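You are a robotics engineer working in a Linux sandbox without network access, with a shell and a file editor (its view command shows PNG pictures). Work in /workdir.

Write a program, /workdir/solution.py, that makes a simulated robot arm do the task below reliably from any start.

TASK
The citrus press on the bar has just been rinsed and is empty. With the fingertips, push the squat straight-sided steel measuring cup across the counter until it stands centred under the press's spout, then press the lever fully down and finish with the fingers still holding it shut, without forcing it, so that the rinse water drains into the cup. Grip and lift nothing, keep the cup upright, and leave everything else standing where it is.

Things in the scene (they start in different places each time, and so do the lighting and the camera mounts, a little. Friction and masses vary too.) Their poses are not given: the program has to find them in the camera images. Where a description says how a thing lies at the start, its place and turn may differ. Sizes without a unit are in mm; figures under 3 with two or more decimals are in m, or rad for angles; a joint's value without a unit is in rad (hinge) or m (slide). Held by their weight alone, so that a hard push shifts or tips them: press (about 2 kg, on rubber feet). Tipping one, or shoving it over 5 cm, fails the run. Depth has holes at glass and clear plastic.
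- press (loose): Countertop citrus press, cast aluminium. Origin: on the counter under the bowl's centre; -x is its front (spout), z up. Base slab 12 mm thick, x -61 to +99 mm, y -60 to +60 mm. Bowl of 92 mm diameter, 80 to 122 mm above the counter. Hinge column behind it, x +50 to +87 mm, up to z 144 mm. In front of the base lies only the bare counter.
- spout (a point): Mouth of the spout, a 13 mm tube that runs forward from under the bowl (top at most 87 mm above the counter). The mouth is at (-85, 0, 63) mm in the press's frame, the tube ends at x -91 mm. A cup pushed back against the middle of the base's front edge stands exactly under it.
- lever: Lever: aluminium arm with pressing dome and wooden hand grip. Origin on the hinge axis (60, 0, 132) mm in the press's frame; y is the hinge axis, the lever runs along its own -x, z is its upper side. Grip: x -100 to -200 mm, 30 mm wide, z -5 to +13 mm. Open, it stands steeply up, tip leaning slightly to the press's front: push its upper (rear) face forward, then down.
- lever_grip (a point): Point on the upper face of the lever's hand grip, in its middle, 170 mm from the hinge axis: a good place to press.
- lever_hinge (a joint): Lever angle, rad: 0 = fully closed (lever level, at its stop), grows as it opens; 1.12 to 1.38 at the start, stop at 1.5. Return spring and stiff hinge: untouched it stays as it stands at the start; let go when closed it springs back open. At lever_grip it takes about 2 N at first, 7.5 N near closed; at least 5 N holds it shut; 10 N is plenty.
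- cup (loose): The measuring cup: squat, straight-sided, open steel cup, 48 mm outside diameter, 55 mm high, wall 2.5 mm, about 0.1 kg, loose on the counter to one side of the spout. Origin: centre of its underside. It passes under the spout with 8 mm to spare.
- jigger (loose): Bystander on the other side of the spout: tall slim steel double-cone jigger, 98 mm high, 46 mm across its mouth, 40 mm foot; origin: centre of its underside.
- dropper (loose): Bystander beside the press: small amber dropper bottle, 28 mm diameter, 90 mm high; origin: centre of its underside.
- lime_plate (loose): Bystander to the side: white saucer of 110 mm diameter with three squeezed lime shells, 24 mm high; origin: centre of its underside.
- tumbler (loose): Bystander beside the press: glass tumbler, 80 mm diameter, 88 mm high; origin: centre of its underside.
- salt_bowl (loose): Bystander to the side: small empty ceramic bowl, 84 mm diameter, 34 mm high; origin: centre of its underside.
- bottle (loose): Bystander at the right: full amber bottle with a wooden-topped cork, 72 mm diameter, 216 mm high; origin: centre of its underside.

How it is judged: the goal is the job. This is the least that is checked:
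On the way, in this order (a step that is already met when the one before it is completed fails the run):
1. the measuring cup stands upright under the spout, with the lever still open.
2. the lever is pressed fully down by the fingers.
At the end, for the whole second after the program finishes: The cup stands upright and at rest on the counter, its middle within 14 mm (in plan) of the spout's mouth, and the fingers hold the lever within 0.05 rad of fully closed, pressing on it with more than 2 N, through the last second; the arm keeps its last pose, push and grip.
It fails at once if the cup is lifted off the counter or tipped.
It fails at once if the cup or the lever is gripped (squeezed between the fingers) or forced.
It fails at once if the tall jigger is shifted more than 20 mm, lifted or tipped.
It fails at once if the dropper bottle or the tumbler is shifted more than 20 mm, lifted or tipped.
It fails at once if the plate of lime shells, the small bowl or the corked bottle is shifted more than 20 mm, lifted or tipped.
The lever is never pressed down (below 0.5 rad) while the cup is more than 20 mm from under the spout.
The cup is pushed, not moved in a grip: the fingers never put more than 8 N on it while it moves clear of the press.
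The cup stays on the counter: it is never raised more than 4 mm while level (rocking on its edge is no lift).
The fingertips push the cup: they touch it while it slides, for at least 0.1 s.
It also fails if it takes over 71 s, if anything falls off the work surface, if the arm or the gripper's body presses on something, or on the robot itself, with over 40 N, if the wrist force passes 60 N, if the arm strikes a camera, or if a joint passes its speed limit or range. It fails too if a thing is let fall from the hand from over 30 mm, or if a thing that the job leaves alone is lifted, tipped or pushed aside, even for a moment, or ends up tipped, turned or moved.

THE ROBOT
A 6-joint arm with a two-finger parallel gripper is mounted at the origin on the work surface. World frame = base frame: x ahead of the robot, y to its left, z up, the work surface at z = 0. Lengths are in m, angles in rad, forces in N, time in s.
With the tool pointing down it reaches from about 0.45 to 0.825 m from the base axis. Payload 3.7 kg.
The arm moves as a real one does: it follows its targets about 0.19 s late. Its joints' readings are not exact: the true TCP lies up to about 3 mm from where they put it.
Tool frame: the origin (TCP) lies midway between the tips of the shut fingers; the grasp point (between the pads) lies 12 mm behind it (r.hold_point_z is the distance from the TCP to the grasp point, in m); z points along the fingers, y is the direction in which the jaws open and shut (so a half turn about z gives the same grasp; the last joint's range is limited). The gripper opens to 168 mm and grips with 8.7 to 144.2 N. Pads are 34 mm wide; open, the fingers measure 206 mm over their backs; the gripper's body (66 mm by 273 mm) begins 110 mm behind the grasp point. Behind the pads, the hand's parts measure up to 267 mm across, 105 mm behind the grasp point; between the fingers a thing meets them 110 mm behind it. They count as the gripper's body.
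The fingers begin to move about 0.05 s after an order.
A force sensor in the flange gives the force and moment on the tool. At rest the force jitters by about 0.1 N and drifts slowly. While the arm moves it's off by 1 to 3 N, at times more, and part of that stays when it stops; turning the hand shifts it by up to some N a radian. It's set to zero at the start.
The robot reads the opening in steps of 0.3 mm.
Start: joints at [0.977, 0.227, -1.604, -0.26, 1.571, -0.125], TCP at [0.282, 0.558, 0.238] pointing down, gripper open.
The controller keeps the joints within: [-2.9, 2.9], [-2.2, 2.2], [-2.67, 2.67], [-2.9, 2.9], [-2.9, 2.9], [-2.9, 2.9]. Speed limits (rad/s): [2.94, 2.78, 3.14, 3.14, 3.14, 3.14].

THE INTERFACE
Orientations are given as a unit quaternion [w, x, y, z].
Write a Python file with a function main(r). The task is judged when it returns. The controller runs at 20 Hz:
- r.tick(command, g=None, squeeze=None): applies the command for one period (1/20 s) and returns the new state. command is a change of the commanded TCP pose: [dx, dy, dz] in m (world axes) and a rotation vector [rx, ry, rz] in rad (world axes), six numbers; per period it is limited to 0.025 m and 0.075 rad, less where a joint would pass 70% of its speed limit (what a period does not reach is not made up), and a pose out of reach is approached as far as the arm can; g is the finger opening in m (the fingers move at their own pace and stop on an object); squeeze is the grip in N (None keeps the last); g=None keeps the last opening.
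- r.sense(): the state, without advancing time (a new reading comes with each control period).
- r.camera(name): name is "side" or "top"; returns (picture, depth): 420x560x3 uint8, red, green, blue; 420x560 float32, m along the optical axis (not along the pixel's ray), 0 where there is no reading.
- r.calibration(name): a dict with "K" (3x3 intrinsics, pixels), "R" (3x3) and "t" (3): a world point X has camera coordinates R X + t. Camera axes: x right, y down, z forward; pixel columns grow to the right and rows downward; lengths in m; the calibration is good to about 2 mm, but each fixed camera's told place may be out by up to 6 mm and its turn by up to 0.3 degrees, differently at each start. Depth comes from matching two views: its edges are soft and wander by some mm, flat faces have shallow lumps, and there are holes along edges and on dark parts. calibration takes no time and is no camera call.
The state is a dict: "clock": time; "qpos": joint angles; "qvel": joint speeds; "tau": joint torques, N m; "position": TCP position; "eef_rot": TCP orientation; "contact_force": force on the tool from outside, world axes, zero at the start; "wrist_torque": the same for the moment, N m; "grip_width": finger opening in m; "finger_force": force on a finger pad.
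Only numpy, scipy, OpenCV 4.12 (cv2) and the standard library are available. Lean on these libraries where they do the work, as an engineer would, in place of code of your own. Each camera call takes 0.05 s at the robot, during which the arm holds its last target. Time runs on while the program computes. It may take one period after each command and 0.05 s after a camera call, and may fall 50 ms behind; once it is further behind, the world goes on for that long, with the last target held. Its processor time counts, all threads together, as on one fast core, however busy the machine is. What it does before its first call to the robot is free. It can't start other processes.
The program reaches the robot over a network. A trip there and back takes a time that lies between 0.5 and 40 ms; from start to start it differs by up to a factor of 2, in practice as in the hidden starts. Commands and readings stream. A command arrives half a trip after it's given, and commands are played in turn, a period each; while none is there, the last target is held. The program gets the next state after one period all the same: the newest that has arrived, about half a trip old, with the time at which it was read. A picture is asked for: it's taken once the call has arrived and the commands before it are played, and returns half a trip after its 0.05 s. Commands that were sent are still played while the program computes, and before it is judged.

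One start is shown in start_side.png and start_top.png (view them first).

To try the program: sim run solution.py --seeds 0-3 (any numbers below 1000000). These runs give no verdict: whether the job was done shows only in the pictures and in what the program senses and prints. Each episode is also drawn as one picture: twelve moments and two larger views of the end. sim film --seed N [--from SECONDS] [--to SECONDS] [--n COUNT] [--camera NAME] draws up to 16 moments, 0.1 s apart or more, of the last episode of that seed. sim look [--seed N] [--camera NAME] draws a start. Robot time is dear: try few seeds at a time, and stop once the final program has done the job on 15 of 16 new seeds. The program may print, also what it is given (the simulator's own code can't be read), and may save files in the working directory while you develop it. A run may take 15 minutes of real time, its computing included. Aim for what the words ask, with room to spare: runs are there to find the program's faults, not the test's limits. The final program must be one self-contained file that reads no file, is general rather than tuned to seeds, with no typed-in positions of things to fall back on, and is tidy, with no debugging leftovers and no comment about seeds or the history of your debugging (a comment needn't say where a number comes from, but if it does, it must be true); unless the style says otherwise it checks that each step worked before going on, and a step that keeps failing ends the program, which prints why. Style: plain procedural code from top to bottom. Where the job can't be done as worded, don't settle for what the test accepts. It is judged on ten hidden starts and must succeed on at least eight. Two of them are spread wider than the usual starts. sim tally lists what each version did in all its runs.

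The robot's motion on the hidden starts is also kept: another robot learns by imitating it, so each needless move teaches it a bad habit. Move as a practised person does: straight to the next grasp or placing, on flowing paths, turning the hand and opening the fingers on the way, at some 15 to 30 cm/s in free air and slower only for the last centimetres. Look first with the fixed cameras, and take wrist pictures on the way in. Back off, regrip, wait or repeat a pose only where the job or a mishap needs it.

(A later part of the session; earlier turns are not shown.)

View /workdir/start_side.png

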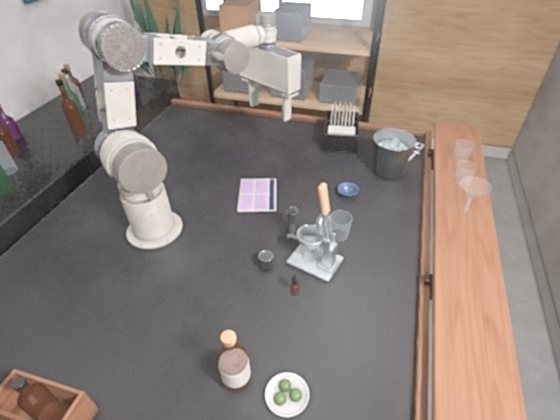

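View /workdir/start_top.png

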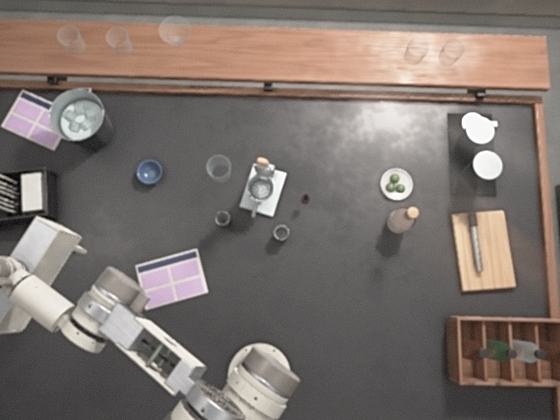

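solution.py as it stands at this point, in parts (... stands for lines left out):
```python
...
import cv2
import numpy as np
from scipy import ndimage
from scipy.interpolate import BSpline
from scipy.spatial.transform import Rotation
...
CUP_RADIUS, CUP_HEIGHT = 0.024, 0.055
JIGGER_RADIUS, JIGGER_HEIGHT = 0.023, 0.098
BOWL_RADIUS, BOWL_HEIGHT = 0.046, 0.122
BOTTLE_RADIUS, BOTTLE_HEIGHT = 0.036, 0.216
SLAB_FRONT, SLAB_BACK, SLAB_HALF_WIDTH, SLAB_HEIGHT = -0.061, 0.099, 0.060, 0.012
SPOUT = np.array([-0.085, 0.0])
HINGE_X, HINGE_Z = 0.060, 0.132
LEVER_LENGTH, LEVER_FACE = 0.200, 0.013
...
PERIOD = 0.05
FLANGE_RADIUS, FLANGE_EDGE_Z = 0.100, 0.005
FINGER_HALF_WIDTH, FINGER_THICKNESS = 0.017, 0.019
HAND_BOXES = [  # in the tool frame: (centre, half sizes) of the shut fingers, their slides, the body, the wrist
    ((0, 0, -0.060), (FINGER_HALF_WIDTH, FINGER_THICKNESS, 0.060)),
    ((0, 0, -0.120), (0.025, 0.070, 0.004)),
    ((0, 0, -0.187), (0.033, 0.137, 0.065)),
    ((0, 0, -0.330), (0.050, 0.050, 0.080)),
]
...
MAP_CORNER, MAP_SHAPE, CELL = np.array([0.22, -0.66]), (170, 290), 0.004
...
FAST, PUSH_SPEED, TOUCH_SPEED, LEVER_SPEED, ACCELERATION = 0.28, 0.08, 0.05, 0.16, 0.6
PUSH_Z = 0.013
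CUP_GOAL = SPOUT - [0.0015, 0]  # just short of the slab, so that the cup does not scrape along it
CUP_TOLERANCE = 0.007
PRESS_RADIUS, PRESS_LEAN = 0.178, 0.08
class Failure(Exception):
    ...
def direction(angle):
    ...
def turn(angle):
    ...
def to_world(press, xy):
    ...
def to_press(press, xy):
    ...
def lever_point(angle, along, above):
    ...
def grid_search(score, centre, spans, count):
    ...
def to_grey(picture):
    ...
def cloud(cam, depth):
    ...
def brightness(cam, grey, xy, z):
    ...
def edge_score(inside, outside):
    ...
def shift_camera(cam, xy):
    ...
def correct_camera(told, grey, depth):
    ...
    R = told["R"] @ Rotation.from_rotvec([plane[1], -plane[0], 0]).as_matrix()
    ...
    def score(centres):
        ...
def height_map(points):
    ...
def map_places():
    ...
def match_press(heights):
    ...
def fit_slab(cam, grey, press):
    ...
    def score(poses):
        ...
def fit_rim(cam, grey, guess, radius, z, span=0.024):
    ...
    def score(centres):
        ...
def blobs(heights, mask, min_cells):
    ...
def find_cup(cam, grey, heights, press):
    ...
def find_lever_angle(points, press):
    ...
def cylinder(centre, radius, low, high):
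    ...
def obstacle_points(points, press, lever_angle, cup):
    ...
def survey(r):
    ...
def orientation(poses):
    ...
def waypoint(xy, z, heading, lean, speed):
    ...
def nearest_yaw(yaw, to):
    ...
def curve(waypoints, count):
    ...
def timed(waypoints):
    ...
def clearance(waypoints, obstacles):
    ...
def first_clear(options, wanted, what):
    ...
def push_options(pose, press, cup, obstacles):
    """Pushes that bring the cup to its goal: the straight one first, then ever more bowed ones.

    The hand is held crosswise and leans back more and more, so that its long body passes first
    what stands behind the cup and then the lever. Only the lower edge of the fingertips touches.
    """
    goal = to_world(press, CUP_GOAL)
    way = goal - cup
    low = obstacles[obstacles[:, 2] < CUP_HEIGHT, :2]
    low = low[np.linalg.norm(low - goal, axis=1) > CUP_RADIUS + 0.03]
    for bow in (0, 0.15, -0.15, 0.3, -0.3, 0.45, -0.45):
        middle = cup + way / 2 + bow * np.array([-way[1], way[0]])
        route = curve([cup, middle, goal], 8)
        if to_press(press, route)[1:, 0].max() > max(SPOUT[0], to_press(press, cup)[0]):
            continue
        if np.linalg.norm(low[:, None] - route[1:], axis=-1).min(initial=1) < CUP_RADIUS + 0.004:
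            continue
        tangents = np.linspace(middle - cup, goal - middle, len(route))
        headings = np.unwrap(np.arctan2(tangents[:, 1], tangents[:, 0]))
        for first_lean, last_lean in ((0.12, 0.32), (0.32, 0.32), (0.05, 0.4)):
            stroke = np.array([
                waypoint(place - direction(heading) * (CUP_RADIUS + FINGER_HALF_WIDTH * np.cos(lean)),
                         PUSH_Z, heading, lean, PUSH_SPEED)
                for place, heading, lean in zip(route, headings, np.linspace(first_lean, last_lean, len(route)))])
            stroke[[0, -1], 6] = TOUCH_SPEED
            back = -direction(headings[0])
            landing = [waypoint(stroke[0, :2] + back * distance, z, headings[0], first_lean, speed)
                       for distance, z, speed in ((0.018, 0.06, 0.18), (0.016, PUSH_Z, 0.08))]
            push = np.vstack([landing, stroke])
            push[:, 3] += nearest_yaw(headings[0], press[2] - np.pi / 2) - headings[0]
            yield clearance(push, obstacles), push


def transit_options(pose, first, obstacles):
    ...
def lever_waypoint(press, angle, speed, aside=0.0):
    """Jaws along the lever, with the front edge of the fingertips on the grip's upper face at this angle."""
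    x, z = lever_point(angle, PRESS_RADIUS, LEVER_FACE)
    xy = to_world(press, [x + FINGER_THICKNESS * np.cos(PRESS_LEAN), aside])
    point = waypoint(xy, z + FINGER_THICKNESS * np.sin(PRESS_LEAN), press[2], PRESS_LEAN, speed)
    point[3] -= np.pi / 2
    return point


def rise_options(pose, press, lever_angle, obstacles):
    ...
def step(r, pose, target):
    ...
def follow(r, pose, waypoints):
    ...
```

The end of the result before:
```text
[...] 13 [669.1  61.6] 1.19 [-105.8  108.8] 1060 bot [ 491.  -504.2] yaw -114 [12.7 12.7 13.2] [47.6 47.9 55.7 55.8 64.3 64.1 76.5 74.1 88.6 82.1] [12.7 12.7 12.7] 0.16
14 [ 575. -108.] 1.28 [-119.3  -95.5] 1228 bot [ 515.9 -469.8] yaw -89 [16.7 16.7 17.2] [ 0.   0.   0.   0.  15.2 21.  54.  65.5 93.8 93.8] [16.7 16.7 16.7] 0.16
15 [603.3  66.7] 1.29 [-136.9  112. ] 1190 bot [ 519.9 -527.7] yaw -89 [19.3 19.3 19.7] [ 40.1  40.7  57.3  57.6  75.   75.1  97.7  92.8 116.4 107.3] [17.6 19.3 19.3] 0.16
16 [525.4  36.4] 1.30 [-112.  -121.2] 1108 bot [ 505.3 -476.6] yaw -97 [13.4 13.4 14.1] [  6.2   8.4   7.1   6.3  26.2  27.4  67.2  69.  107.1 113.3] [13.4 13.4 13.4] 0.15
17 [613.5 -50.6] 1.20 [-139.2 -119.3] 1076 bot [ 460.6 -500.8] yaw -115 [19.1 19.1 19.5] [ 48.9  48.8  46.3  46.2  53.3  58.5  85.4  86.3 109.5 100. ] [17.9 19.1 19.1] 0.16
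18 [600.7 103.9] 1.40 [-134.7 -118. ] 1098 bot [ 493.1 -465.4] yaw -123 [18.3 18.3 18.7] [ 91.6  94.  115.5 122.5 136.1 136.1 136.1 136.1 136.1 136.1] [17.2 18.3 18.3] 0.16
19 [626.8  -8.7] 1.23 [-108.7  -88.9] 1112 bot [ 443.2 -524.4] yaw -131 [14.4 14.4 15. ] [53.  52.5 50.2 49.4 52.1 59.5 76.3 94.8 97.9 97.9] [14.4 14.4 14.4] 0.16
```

```bash
cd /workdir; sed -i 's|nearest_yaw(headings\[0\], press\[2\] - np.pi / 2)|nearest_yaw(headings[0], press[2] + np.pi / 2)|; s|point\[3\] -= np.pi / 2|point[3] += np.pi / 2|' solution.py
cat > dev_main.py <<'E'

import pickle
class Rec:
    def __init__(s,r): s.r=r; s.log=[]; s.pics=[]; s.tag=''; s.cmd=r.sense()['position'].copy()
    def tick(s,c,**k):
        st=s.r.tick(c,**k); s.cmd=s.cmd+c[:3]; s.log.append((s.tag,s.cmd,st)); return st
    def camera(s,n):
        p=s.r.camera(n); s.pics.append((s.tag,n,p)); return p
    def __getattr__(s,n): return getattr(s.r,n)
def main(r):
    r=Rec(r)
    cams,press,la,cup,ob=survey(r)
    s=r.sense(); M=Rotation.from_quat(s['eef_rot'],scalar_first=True).as_matrix()
    pose=np.r_[s['position'],np.arctan2(M[1,0],M[0,0]),0,0]
    push=first_clear(push_options(pose,press,cup,ob),.011,'')
    tr=first_clear(transit_options(pose,push[0],ob),.03,'')
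    r.tag='push'; pose=follow(r,pose,[*tr,*push])
    for _ in range(5): step(r,pose,pose)
    r.camera('top'); r.camera('side')
    r.tag='rise'; pose=follow(r,pose,first_clear(rise_options(pose,press,la,ob),.011,''))
    for _ in range(5): s=step(r,pose,pose)
    r.camera('top'); r.camera('side'); f0=s['contact_force']
    r.tag='arc'; pose=follow(r,pose,[lever_waypoint(press,a,LEVER_SPEED) for a in np.linspace(la+.12,.08,20)])
    for _ in range(10): s=step(r,pose,pose)
    f1=s['contact_force'][2]; r.tag='creep'
    for i in range(80):
        t=pose-[0,0,.0003,0,0,0]; s=step(r,pose,t); pose=t
        if s['contact_force'][2]>f1+5.5: break
    r.tag='hold'
    for _ in range(20): s=step(r,pose,pose)
    r.camera('top'); r.camera('side')
    n='run_%.0f_%.0f.pkl'%tuple(press[:2]*1e3); print(n)
    pickle.dump(dict(log=r.log,pics=r.pics,cams=cams,press=press,cup=cup,la=la),open(n,'wb'))
E
cat solution.py dev_main.py > dev.py; sim run dev.py --seeds 0-1
cat > show.py <<'E'
from solution import *
import pickle,sys
np.set_printoptions(precision=1,suppress=True,linewidth=200)
rows=[]
for n in sys.argv[2:]:
    d=pickle.load(open(n,'rb')); press=d['press']; row=[]
    if sys.argv[1]=='l':
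      for i,(tag,c,s) in enumerate(d['log']):
        if i%3==0 or tag=='creep' and i>len(d['log'])-40: print(tag,'%.2f'%s['clock'],np.r_[to_press(press,s['position'][:2]),s['position'][2]]*1e3,(c-s['position'])*1e3,s['contact_force'],'%.1f'%s['finger_force'])
    for tag,nm,(im,dep) in d['pics'][2:]:
        cam=d['cams'][nm]; g=to_world(press,SPOUT)
        c,q=fit_rim(cam,to_grey(im),g,CUP_RADIUS,CUP_HEIGHT,.02); print(n,tag,nm,(to_press(press,c)-SPOUT)*1e3,'%.2f'%q)
        pr=lambda P:(lambda p:p[...,:2]/p[...,2:])((P@cam['R'].T+cam['t'])@cam['K'].T)
        u,v=pr(np.r_[g,.055]); k=4
        M=np.array([[k,0,160-k*u],[0,k,200-k*v]]); x=cv2.warpAffine(im[...,::-1],M,(320,360),flags=cv2.INTER_CUBIC)
        for q in pr(np.c_[g+.024*direction(np.arange(8)*np.pi/4),[.055]*8])@M[:,:2].T+M[:,2]: cv2.circle(x,tuple(np.round(q).astype(int)),1,(0,0,255),-1)
        row.append(x)
    rows.append(np.hstack(row))
w=max(r.shape[1] for r in rows)
cv2.imwrite('v.png',np.vstack([np.pad(r,((0,0),(0,w-r.shape[1]),(0,0))) for r in rows]))
E
python3 show.py l run_*.pkl
```

View /workdir/v.png

```text
seed 0: ran (15.87 s, 0.19 s of it while the program computed)
  peaks (forces smoothed over 0.04 s; joint_speed as a share of its limit): {'wrist_N': 38.06, 'joint_speed': 0.22}
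  printed:
    run_604_-43.pkl
seed 1: ran (17.11 s, 0.22 s of it while the program computed)
  peaks (forces smoothed over 0.04 s; joint_speed as a share of its limit): {'wrist_N': 28.41, 'joint_speed': 0.26}
  printed:
    run_620_-1.pkl
seed 0 drawn, picture: /workdir/pics/film_23_0.png
seed 1 drawn, picture: /workdir/pics/film_23_1.png
2 run
push 0.41 [-553.8  396.2  238. ] [ 1.8 -2.5 -0.8] [-0.3 -0.2  0.1] 0.0
push 0.56 [-553.   395.8  237.9] [ 6.8 -9.4 -2.9] [-1.2  1.1 -0. ] 0.0
push 0.71 [-546.8  392.5  236.2] [ 16.  -22.1  -6.7] [-2.   0.7  0.3] 0.0
push 0.86 [-532.   385.   232.2] [ 27.1 -37.6 -11.2] [-0.6 -0.4  0.1] 0.0
push 1.01 [-505.7  371.5  225.4] [ 33.  -46.4 -14.1] [-0.2  1.6 -0.7] 0.0
push 1.16 [-472.   354.2  216.9] [ 34.1 -48.6 -15.2] [-0.2  0.6 -0.2] 0.0
push 1.31 [-436.6  335.7  207.6] [ 34.1 -48.9 -15.5] [-3.   1.2 -1.1] 0.0
push 1.46 [-401.1  316.9  198.1] [ 34.2 -49.  -15.6] [-0.7 -0.1 -1.6] 0.0
push 1.61 [-365.6  298.2  188.5] [ 34.2 -49.  -15.7] [-0.9  2.1 -0.2] 0.0
push 1.76 [-329.9  279.6  179.8] [ 34.1 -49.1 -16.6] [-1.5  1.1 -1.8] 0.0
push 1.91 [-294.4  260.8  170.2] [ 34.1 -49.1 -16.6] [-0.6 -0.3 -0.6] 0.0
push 2.06 [-258.9  241.9  160.6] [ 34.2 -49.  -16.9] [-1.3  0.4 -0.7] 0.0
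push 2.21 [-224.   222.4  149.9] [ 34.6 -47.9 -17.9] [-4.4  0.1 -0.9] 0.0
push 2.36 [-188.9  203.9  139.1] [ 32.  -44.4 -21.8] [-2.6  0.8 -1.3] 0.0
push 2.51 [-155.9  186.4  125.8] [ 22.5 -31.  -24.1] [-2.5 -1.6 -1.8] 0.0
push 2.66 [-131.8  172.8  110.1] [  9.6 -11.9 -23.5] [-1.  -1.  -1.2] 0.0
push 2.81 [-120.2  167.9   95.4] [  1.2  -2.7 -33. ] [-1.  -0.7 -0.8] 0.0
push 2.96 [-117.2  168.    76.9] [ -1.7  -2.1 -37.9] [-2.1  0.3  0.6] 0.0
push 3.11 [-117.4  167.    52.4] [ -1.5  -3.1 -30.4] [-0.8  1.5 -1.7] 0.0
push 3.26 [-117.7  165.3   31.8] [ -2.1  -7.5 -18.6] [-1.3  0.8 -1.4] 0.0
push 3.41 [-117.4  160.9   18.3] [ -2.7 -11.8  -5.3] [-3.1  0.4 -2. ] 0.0
push 3.56 [-115.5  153.3   14.5] [ -3.4 -12.3  -1.5] [-1.7 -0.6 -1.8] 0.0
push 3.71 [-113.3  145.2   14.4] [ -4.4 -13.5  -1.4] [-2.  -0.2 -1.5] 0.1
push 3.86 [-111.4  136.7   14.5] [ -5.2 -15.4  -1.5] [-1.8  0.4 -1.3] 0.1
push 4.01 [-109.9  126.4   13.9] [ -5. -16.  -1.] [-1.9  1.5 -1.5] 0.1
push 4.16 [-108.   115.7   13.7] [ -4.8 -16.   -0.7] [-1.8 -1.1 -2. ] 0.1
push 4.31 [-106.1  105.    13.6] [ -4.7 -16.   -0.6] [-1.8  0.3 -3.1] 0.1
push 4.46 [-104.1   94.3   13.5] [ -4.6 -15.9  -0.5] [-1.2  0.6 -2.6] 0.1
push 4.61 [-102.1   83.7   13.5] [ -4.6 -16.   -0.5] [-2.2  0.7 -2.3] 0.1
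push 4.76 [-100.1   73.    13.5] [ -4.6 -15.9  -0.5] [-2.1 -0.5 -2.8] 0.1
push 4.91 [-98.1  62.4  13.5] [ -4.3 -14.7  -0.5] [-1.3 -0.2 -2.8] 0.1
push 5.06 [-96.2  52.5  13.5] [ -3.5 -12.   -0.5] [-1.8 -0.8 -3.4] 0.1
push 5.21 [-94.8  44.4  13.4] [-1.4 -4.8 -0.5] [-2.3 -1.3 -3.3] 0.1
push 5.36 [-94.2  40.8  13.4] [-0.4 -1.3 -0.4] [-2.3  0.2 -2.9] 0.1
rise 5.69 [-94.1  40.   13.5] [0.8 2.6 5.2] [-2.2 -0.2 -3.3] 0.1
rise 5.84 [-95.4  40.1  15.2] [ 3.4  7.7 22.1] [-1.9 -1.3 -4.8] 0.0
rise 5.99 [-95.9  44.8  28.1] [ 3.1  7.9 36.2] [-1.1  0.7 -3.8] 0.0
rise 6.14 [-96.   50.4  51.6] [ 1.7  6.2 43.7] [-2.9  0.1 -3.1] 0.0
rise 6.29 [-96.3  54.8  80.7] [ 2.4  3.9 49. ] [-3.5 -1.7 -2.5] 0.0
rise 6.44 [-95.6  58.4 113.7] [10.  -1.6 51.6] [-3.4  0.1 -4.5] 0.0
rise 6.59 [-89.6  62.1 149.2] [20.  -9.6 49.3] [-3.5 -0.3 -4.1] 0.0
rise 6.74 [-75.4  63.9 183.7] [ 28.6 -15.7  43.9] [-2.9  0.1 -1.6] 0.0
rise 6.89 [-54.3  64.2 214.7] [ 34.6 -19.8  38. ] [-1.9 -0.4 -0.2] 0.0
rise 7.04 [-28.3  63.7 242.6] [ 36.9 -22.6  33.5] [-1.6 -0.4 -0.3] 0.0
rise 7.19 [  0.   61.9 266.8] [ 35.9 -25.7  30.1] [-1.2  1.   0.2] 0.0
rise 7.34 [ 28.9  57.9 288.7] [ 27.1 -26.3  20.2] [ 1.7 -0.7  0.1] 0.0
rise 7.49 [ 53.7  50.5 304.4] [ 13.8 -24.3   6.8] [-0.   0.6  1.9] 0.0
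rise 7.64 [ 69.9  40.4 310.8] [  0.7 -27.1   0.9] [ 0.2  0.2 -0.1] 0.0
rise 7.79 [ 78.8  25.5 311.2] [-11.1 -20.3   0.8] [ 0.9  0.8 -0.1] 0.0
rise 7.94 [ 79.    9.3 311.4] [-6.6 -7.1  0.5] [-0.9 -0.5 -0.4] 0.0
rise 8.09 [ 77.    2.2 314.4] [-1.7 -1.7 -2.5] [-0.6  0.4  0.6] 0.0
arc 8.43 [ 76.1   1.1 312.9] [-3.   0.3 -1.1] [-0.3 -0.   0.1] 0.0
arc 8.57 [ 74.6   0.6 311. ] [-15.2   6.9  -0.4] [ 0.8 -0.3 -0.9] 0.0
arc 8.72 [ 64.7  -0.4 309.2] [-26.8  13.6  -2.9] [ 2.  -0.5  0.3] 0.0
arc 8.88 [ 45.6  -0.  308. ] [-30.   14.8  -9.1] [ 1.  -0.6 -1.9] 0.5
arc 9.03 [ 23.7   0.2 303.4] [-29.6  14.3 -14.8] [ 1.4 -1.5  0.2] 0.8
arc 9.18 [  2.    0.3 294.9] [-28.   13.4 -19.4] [ 2.3 -1.3 -0.6] 1.0
arc 9.32 [-18.3   0.4 283.4] [-25.8  12.3 -23.5] [ 3.7 -0.9 -0.3] 1.3
arc 9.47 [-36.9   0.4 269.4] [-23.2  10.9 -27.3] [ 3.5 -2.   1.7] 1.6
arc 9.62 [-53.5   0.6 253.1] [-20.2   9.3 -30.7] [ 3.8 -0.7  4. ] 2.0
arc 9.78 [-67.7   0.7 234.5] [-16.8   7.5 -33.5] [-0.9 -0.1  5.8] 2.4
arc 9.93 [-79.5   0.8 214.1] [-13.    5.5 -35.4] [-3.1  0.9  6.3] 2.8
arc 10.07 [-88.3   0.9 193. ] [ -8.1   3.  -29.4] [-4.1  1.9  7. ] 3.2
arc 10.22 [-94.    0.8 174. ] [ -3.4   0.8 -13.3] [1.1 0.4 4.8] 3.2
arc 10.38 [-95.9   0.7 165.2] [-1.7  0.  -4.5] [ 5.5 -0.7  4.8] 3.2
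arc 10.53 [-96.1   0.8 163.6] [-1.5 -0.1 -2.9] [ 3.9 -0.2  5.8] 3.2
arc 10.68 [-96.1   0.8 163.5] [-1.5 -0.1 -2.8] [ 3.4 -0.1  6.2] 3.3
creep 10.82 [-96.1   0.8 163.4] [-1.5 -0.1 -3.6] [ 3.  -0.4  6.3] 3.3
creep 10.97 [-96.2   0.8 162.8] [-1.5 -0.1 -3.9] [ 2.6 -0.2  6.3] 3.3
creep 11.12 [-96.3   0.8 161.9] [-1.4 -0.2 -3.9] [1.5 0.2 6.1] 3.4
creep 11.28 [-96.4   0.8 160.9] [-1.3 -0.2 -3.8] [0.  0.8 6.3] 3.4
creep 11.43 [-96.6   0.8 159.9] [-1.1 -0.3 -3.7] [-0.   1.   6.1] 3.5
creep 11.57 [-96.7   0.8 158.9] [-1.1 -0.3 -3.6] [-0.8  1.8  6.8] 3.5
creep 11.72 [-96.8   0.8 157.9] [-1.  -0.4 -3.5] [-1.3  2.   7.3] 3.6
creep 11.88 [-96.9   0.8 156.9] [-0.9 -0.4 -3.4] [-2.1  2.2  6.9] 3.6
creep 12.03 [-97.    0.8 155.9] [-0.8 -0.5 -3.3] [-2.5  2.3  6.7] 3.6
creep 12.18 [-97.    0.8 154.9] [-0.7 -0.5 -3.2] [-3.   2.6  6.9] 3.7
creep 12.32 [-97.1   0.8 153.9] [-0.6 -0.6 -3.1] [-4.1  3.7  7.4] 3.7
creep 12.47 [-97.2   0.8 152.9] [-0.6 -0.6 -3. ] [-4.8  3.6  7.9] 3.7
creep 12.53 [-97.2   0.8 152.6] [-0.5 -0.6 -3. ] [-4.5  3.7  7.4] 3.8
creep 12.57 [-97.3   0.8 152.3] [-0.5 -0.6 -3. ] [-4.5  3.8  7.8] 3.8
creep 12.62 [-97.3   0.8 152. ] [-0.5 -0.6 -3. ] [-4.7  3.6  7.6] 3.8
creep 12.68 [-97.3   0.8 151.6] [-0.5 -0.7 -3. ] [-5.   3.5  7.4] 3.8
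creep 12.72 [-97.3   0.8 151.3] [-0.5 -0.7 -2.9] [-5.1  3.8  7.8] 3.8
creep 12.78 [-97.4   0.8 151. ] [-0.4 -0.7 -2.9] [-5.3  4.   7.4] 3.8
creep 12.82 [-97.4   0.8 150.7] [-0.4 -0.7 -2.9] [-5.   3.9  7.6] 3.8
creep 12.88 [-97.4   0.8 150.4] [-0.4 -0.7 -2.9] [-5.6  4.   7.8] 3.8
creep 12.93 [-97.4   0.8 150. ] [-0.4 -0.7 -2.8] [-5.4  3.5  7.5] 3.8
creep 12.97 [-97.4   0.8 149.7] [-0.4 -0.7 -2.8] [-5.3  3.5  7.8] 3.8
creep 13.03 [-97.4   0.8 149.4] [-0.4 -0.7 -2.8] [-5.5  3.1  7.7] 3.9
creep 13.07 [-97.5   0.8 149.1] [-0.3 -0.7 -2.8] [-5.1  3.8  7.5] 3.9
creep 13.12 [-97.5   0.8 148.8] [-0.3 -0.7 -2.8] [-6.   3.7  8.1] 3.9
creep 13.18 [-97.5   0.8 148.5] [-0.3 -0.7 -2.8] [-6.1  3.9  7.9] 3.9
creep 13.22 [-97.5   0.8 148.2] [-0.3 -0.7 -2.8] [-6.1  3.2  7.9] 3.9
creep 13.28 [-97.5   0.8 147.9] [-0.3 -0.7 -2.8] [-6.1  3.4  7.2] 3.9
creep 13.32 [-97.5   0.8 147.6] [-0.3 -0.7 -2.8] [-6.4  3.1  7.6] 3.9
creep 13.38 [-97.5   0.9 147.3] [-0.4 -0.8 -2.8] [-10.5   4.6  13.9] 7.1
hold 13.53 [-97.2   1.1 147.1] [-0.7 -0.9 -2.6] [-23.2   5.2  28.5] 14.2
hold 13.68 [-97.    1.1 147.1] [-0.9 -0.8 -2.6] [-23.7   4.1  29.7] 14.9
hold 13.82 [-96.9   1.1 147.1] [-1.  -0.8 -2.6] [-23.7   4.   29.9] 14.9
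hold 13.97 [-96.9   1.1 147.1] [-1.  -0.8 -2.6] [-23.9   4.   30. ] 15.0
hold 14.12 [-96.9   1.1 147.1] [-1.  -0.8 -2.6] [-23.8   4.   29.7] 15.0
hold 14.28 [-96.9   1.1 147.1] [-1.  -0.8 -2.6] [-23.7   4.   29.9] 15.0
run_604_-43.pkl push top [2.2 1.1] 0.21
run_604_-43.pkl push side [0.2 2.3] 0.49
run_604_-43.pkl rise top [9.3 0.1] 0.20
run_604_-43.pkl rise side [1.3 3.7] 0.62
run_604_-43.pkl hold top [-2.1  2.5] 0.27
run_604_-43.pkl hold side [0.6 3.4] 0.72
push 0.42 [-187.1  624.9  238. ] [ 1.1 -3.8  0.3] [-0.1  0.1 -0.2] 0.0
push 0.57 [-187.3  623.2  238. ] [  4.1 -13.5   1.3] [0.3 1.7 0.7] 0.0
push 0.72 [-186.9  613.8  238.9] [  7.1 -24.7   2. ] [-0.5  0.7 -2.1] 0.0
push 0.88 [-186.3  597.   240.3] [ 12.5 -43.8   3.5] [-0.8  2.1 -0.4] 0.0
push 1.02 [-185.5  566.6  242.7] [ 15.4 -54.5   4.4] [-0.9  1.1 -0.3] 0.0
push 1.18 [-183.8  527.7  247. ] [ 15.5 -57.1   3.2] [-1.7  0.6 -2. ] 0.0
push 1.32 [-182.   486.9  251.1] [ 15.  -58.    2.1] [0.9 0.9 0.8] 0.0
push 1.48 [-180.9  445.4  254.1] [ 15.  -58.    1.9] [1.4 1.9 0.3] 0.0
push 1.62 [-179.9  403.8  256.9] [ 15.  -58.    1.7] [-0.6  1.7 -1.1] 0.0
push 1.77 [-178.8  362.3  259.6] [ 15.  -58.1   1.5] [-0.9  1.3 -0.4] 0.0
push 1.93 [-177.7  320.7  262.2] [ 14.9 -58.1   1.2] [1.7 0.6 0.5] 0.0
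push 2.08 [-176.6  279.2  264.5] [ 14.9 -58.1   0.9] [ 1.6  1.  -0.4] 0.0
push 2.23 [-175.5  237.6  266.6] [ 14.9 -58.1   0.5] [ 3.3  2.2 -0.5] 0.0
push 2.38 [-174.6  196.   268.3] [ 15.  -58.1   0.3] [0.9 1.5 1.4] 0.0
push 2.52 [-174.2  154.5  268.9] [ 15.8 -58.1   0.6] [-0.1  2.   1.1] 0.0
push 2.67 [-173.1  113.   270.8] [ 15.7 -58.2  -0.8] [1.5 0.6 1.4] 0.0
push 2.83 [-172.2   71.4  271.4] [ 15.9 -58.3  -2.3] [0.6 0.3 0.8] 0.0
push 2.98 [-171.6   30.1  270.8] [ 16.3 -58.   -5.8] [-1.   0.8 -0.6] 0.0
push 3.12 [-170.5  -11.2  268.1] [ 15.9 -56.7 -12.2] [ 0.9 -0.1  1.1] 0.0
push 3.27 [-169.5  -51.8  261.3] [ 14.8 -52.8 -21.7] [ 2.   1.2 -0.7] 0.0
push 3.42 [-168.6  -89.8  248.2] [ 11.5 -40.9 -32.2] [2.9 0.9 0.9] 0.0
push 3.58 [-168.1 -120.6  227.8] [  6.9 -24.1 -41.4] [ 0.9 -0.6 -0.8] 0.0
push 3.73 [-167.3 -139.9  201.5] [  1.9  -7.7 -49.4] [ 2.5  0.4 -0.9] 0.0
push 3.88 [-167.1 -147.3  169.2] [ -0.1  -0.5 -49.2] [ 0.4  0.6 -1.7] 0.0
push 4.03 [-166.9 -148.7  136.8] [ -0.6   0.8 -46.2] [-1.   1.  -1.2] 0.0
push 4.17 [-166.7 -148.8  106.3] [ -0.7   1.1 -42.2] [ 1.3  0.5 -0.2] 0.0
push 4.33 [-166.8 -148.7   78.4] [ -0.5   1.5 -37.2] [ 0.9  0.5 -0.4] 0.0
push 4.47 [-167.  -148.5   53.8] [  0.1   2.9 -30.3] [ 1.   0.6 -0.2] 0.0
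push 4.62 [-166.9 -147.5   33.5] [  1.6   7.3 -20.1] [ 2.3 -0.  -0.5] 0.0
push 4.78 [-165.6 -143.6   19.4] [ 3.4 11.6 -6.4] [ 1.  -0.  -0.8] 0.0
push 4.92 [-161.2 -136.6   15.2] [ 3.  11.9 -2.2] [ 0.5  0.5 -1.4] 0.0
push 5.08 [-156.1 -129.2   15.2] [ 2.2 12.8 -2.2] [ 0.4  0.4 -0.4] 0.2
push 5.22 [-151.5 -121.4   14.9] [ 2.5 14.6 -1.9] [1.3 0.9 0.2] 0.2
push 5.38 [-147.  -112.2   14.2] [ 3.  15.  -1.2] [ 0.4 -0.4 -1.3] 0.2
push 5.53 [-142.  -102.5   13.8] [ 3.3 14.9 -0.8] [ 1.5 -0.1  0.4] 0.1
push 5.67 [-136.9  -92.8   13.6] [ 3.5 14.8 -0.6] [ 1.2  0.4 -0.9] 0.1
push 5.83 [-131.8  -83.2   13.5] [ 3.5 14.8 -0.5] [ 0.5 -0.2 -1.1] 0.1
push 5.97 [-126.6  -73.6   13.4] [ 3.6 14.8 -0.5] [-0.8 -0.5 -1.2] 0.1
push 6.12 [-121.6  -63.8   13.2] [ 3.9 14.5 -0.2] [ 0.8  0.3 -1.4] 0.1
push 6.28 [-116.3  -54.5   13.3] [ 3.4 13.5 -0.4] [ 0.5 -0.2 -0.8] 0.1
push 6.42 [-111.4  -45.7   13.4] [ 2.7 10.8 -0.4] [ 1.7  0.7 -0.8] 0.1
push 6.58 [-107.6  -38.6   13.4] [ 0.9  3.7 -0.4] [ 0.4  0.7 -0.9] 0.1
push 6.72 [-106.   -35.7   13.4] [ 0.1  0.5 -0.4] [ 0.7 -0.7 -0.7] 0.1
rise 7.05 [-105.5  -35.2   13.6] [-1.1 -3.4  5.1] [ 1.1 -0.5 -1.5] 0.1
rise 7.20 [-107.6  -34.7   14.9] [-0.3 -9.1 22.7] [ 0.1  0.5 -3.1] 0.0
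rise 7.35 [-110.1  -38.9   28.4] [-0.2 -9.  36.3] [-0.7 -1.1 -2.1] 0.0
rise 7.50 [-111.4  -44.2   52.8] [-1.1 -7.  43.2] [ 0.9 -0.8 -0.5] 0.0
rise 7.65 [-112.8  -48.3   82.5] [ 0.5 -5.  48.2] [ 0.  -1.6 -1.4] 0.0
rise 7.80 [-112.7  -51.8  116.1] [ 8.8 -1.4 49.8] [-1.  -0.5  0.4] 0.0
rise 7.95 [-107.   -55.7  151.7] [19.   3.6 45.9] [ 1.8 -0.2  0.3] 0.0
rise 8.10 [-93.7 -57.7 184.9] [27.1  6.7 39.5] [-0.9  0.3  0.4] 0.0
rise 8.25 [-74.6 -58.6 214.2] [32.4  8.4 32.8] [-1.   1.  -0.2] 0.0
rise 8.40 [-51.6 -59.1 238.8] [35.  10.  29.2] [2.4 1.1 0.9] 0.0
rise 8.55 [-26.7 -58.7 260.2] [35.6 12.8 27.8] [0.9 3.1 0.2] 0.0
rise 8.70 [ -0.8 -56.6 280.5] [30.5 15.8 21.8] [ 2.3  2.4 -0.6] 0.0
rise 8.85 [ 22.9 -51.1 296.8] [19.3 17.  11.2] [3.1 2.6 1.4] 0.0
rise 9.00 [ 39.7 -42.5 305.5] [ 9.4 22.9  4.3] [2.5 2.9 0.3] 0.0
rise 9.15 [ 50.1 -29.6 308.9] [-4.1 23.6  1. ] [3.4 3.3 1.8] 0.0
rise 9.30 [ 52.5 -12.5 309.3] [-6.9 11.2  0.1] [3.3 5.5 0.4] 0.0
rise 9.45 [ 50.   -2.3 311. ] [-1.9  1.9 -1.6] [1.4 4.7 0.6] 0.0
arc 9.77 [ 48.9  -0.5 310.5] [-1.1  0.2 -1.3] [2.4 3.8 1.2] 0.0
arc 9.92 [ 48.4  -0.1 309.4] [-10.6  -2.6  -2.4] [2.3 3.7 0.8] 0.0
arc 10.07 [ 41.7   1.  305.9] [-24.   -7.3  -5.3] [4.3 4.4 0.2] 0.0
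arc 10.22 [ 25.4   0.7 302.4] [-28.9  -8.3 -11.4] [5.  3.3 1.3] 0.7
arc 10.37 [  5.2   0.6 295.9] [-28.7  -8.  -17.1] [5.1 4.2 1.1] 1.0
arc 10.52 [-14.9   0.6 285.4] [-26.8  -7.5 -21.4] [5.6 3.5 0.1] 1.3
arc 10.67 [-33.5   0.6 272.1] [-24.3  -6.9 -25.1] [3.8 5.4 2.6] 1.6
arc 10.82 [-50.2   0.5 256.4] [-21.3  -6.1 -28.4] [1.5 7.2 4.8] 2.0
arc 10.97 [-64.8   0.4 238.5] [-18.   -5.1 -31.1] [1.1 6.4 8.4] 2.4
arc 11.12 [-76.9   0.3 218.7] [-14.2  -4.  -33.2] [0.1 5.5 7.9] 2.7
arc 11.27 [-86.3   0.2 197.9] [ -9.6  -2.7 -30.9] [-0.7  5.9  7.9] 3.1
arc 11.42 [-92.8   0.3 177.9] [ -4.4  -1.4 -17.2] [3.  5.5 4.8] 3.2
arc 11.57 [-95.5   0.4 166.4] [-1.8 -0.9 -5.7] [7.3 4.8 4.8] 3.2
arc 11.72 [-96.    0.3 163.5] [-1.4 -0.7 -2.8] [6.1 4.9 6.3] 3.2
arc 11.87 [-96.    0.3 163.3] [-1.4 -0.7 -2.6] [5.1 5.4 6.5] 3.3
creep 12.02 [-96.    0.3 163.2] [-1.4 -0.7 -3.1] [5.  5.2 6.7] 3.3
creep 12.17 [-96.    0.3 162.8] [-1.3 -0.7 -3.7] [4.1 5.  6.6] 3.3
creep 12.32 [-96.1   0.3 161.9] [-1.2 -0.7 -3.6] [3.3 4.4 7.3] 3.4
creep 12.47 [-96.2   0.3 160.9] [-1.1 -0.6 -3.5] [2.2 4.5 8.1] 3.4
creep 12.62 [-96.3   0.4 159.9] [-1.  -0.6 -3.4] [1.5 4.3 8.5] 3.5
creep 12.77 [-96.4   0.3 158.9] [-0.9 -0.6 -3.3] [-0.2  4.   8.6] 3.5
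creep 12.92 [-96.6   0.3 157.9] [-0.8 -0.5 -3.2] [-0.2  4.3  8.5] 3.6
creep 13.07 [-96.7   0.3 156.9] [-0.7 -0.5 -3.1] [-0.8  3.9  8.4] 3.6
creep 13.22 [-96.8   0.3 155.9] [-0.6 -0.5 -3.1] [-1.2  3.5  8.8] 3.7
creep 13.37 [-96.8   0.3 155. ] [-0.5 -0.4 -3. ] [-1.7  4.2  8.8] 3.7
creep 13.52 [-96.9   0.3 154. ] [-0.4 -0.4 -2.9] [-2.6  4.4  8.8] 3.7
creep 13.67 [-97.    0.3 153. ] [-0.4 -0.4 -2.8] [-2.6  4.   8.5] 3.8
creep 13.72 [-97.    0.3 152.7] [-0.3 -0.4 -2.8] [-3.7  3.9  8.1] 3.8
creep 13.77 [-97.    0.3 152.4] [-0.3 -0.4 -2.8] [-3.1  4.2  8.1] 3.8
creep 13.82 [-97.1   0.3 152. ] [-0.3 -0.4 -2.8] [-3.1  3.9  7.8] 3.8
creep 13.87 [-97.1   0.3 151.7] [-0.3 -0.4 -2.7] [-3.3  4.4  7.9] 3.8
creep 13.92 [-97.1   0.3 151.4] [-0.3 -0.3 -2.7] [-4.1  4.4  8.2] 3.8
creep 13.97 [-97.1   0.3 151.1] [-0.2 -0.3 -2.7] [-4.5  4.2  7.8] 3.8
creep 14.02 [-97.2   0.3 150.8] [-0.2 -0.3 -2.7] [-4.1  3.9  7.8] 3.8
creep 14.07 [-97.2   0.3 150.5] [-0.2 -0.3 -2.7] [-4.4  3.8  8.6] 3.8
creep 14.12 [-97.2   0.3 150.2] [-0.2 -0.3 -2.7] [-4.   3.9  8.2] 3.8
creep 14.17 [-97.2   0.2 149.9] [-0.2 -0.3 -2.7] [-3.6  3.9  8.8] 3.8
creep 14.22 [-97.1   0.2 149.6] [-0.2 -0.3 -2.7] [-3.6  3.9  8.2] 3.8
creep 14.27 [-97.1   0.2 149.3] [-0.2 -0.3 -2.7] [-3.7  3.8  8.5] 3.9
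creep 14.32 [-97.1   0.2 149. ] [-0.2 -0.3 -2.7] [-4.2  3.8  8.2] 3.9
creep 14.37 [-97.1   0.2 148.7] [-0.2 -0.3 -2.7] [-4.5  3.8  8.4] 3.9
creep 14.42 [-97.2   0.2 148.4] [-0.2 -0.3 -2.7] [-4.8  3.8  7.9] 3.9
creep 14.47 [-97.2   0.2 148.1] [-0.2 -0.3 -2.7] [-4.6  4.2  8. ] 3.9
creep 14.52 [-97.2   0.2 147.8] [-0.2 -0.3 -2.7] [-4.9  4.   8.2] 3.9
creep 14.57 [-97.2   0.2 147.5] [-0.2 -0.3 -2.7] [-4.7  3.9  8.1] 3.9
creep 14.62 [-97.1   0.1 147.3] [-0.3 -0.2 -2.8] [-10.2   4.9  15.9] 7.9
hold 14.72 [-96.9  -0.2 147.2] [-0.6  0.  -2.7] [-12.1   4.3  20.4] 9.8
hold 14.87 [-96.6  -0.4 147.1] [-0.9  0.2 -2.7] [-13.8   4.3  23.6] 11.6
hold 15.02 [-96.6  -0.5 147.1] [-1.   0.3 -2.7] [-13.8   3.8  24.1] 11.7
hold 15.17 [-96.5  -0.5 147.1] [-1.   0.3 -2.6] [-14.    4.3  24.1] 11.7
hold 15.32 [-96.5  -0.5 147.1] [-1.   0.3 -2.7] [-13.8   4.5  24. ] 11.8
hold 15.47 [-96.5  -0.5 147.1] [-1.   0.3 -2.6] [-13.8   4.2  24.2] 11.8
hold 15.62 [-96.5  -0.5 147.1] [-1.   0.3 -2.7] [-13.8   4.2  24.1] 11.8
run_620_-1.pkl push top [-4.5  0.3] 0.46
run_620_-1.pkl push side [  3.8 -17.1] 0.13
run_620_-1.pkl rise top [-11.    0.8] 0.16
run_620_-1.pkl rise side [-6.6  0.1] 0.39
run_620_-1.pkl hold top [ 1.2 -6.5] 0.25
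run_620_-1.pkl hold side [-6.3 -0.4] 0.43
```

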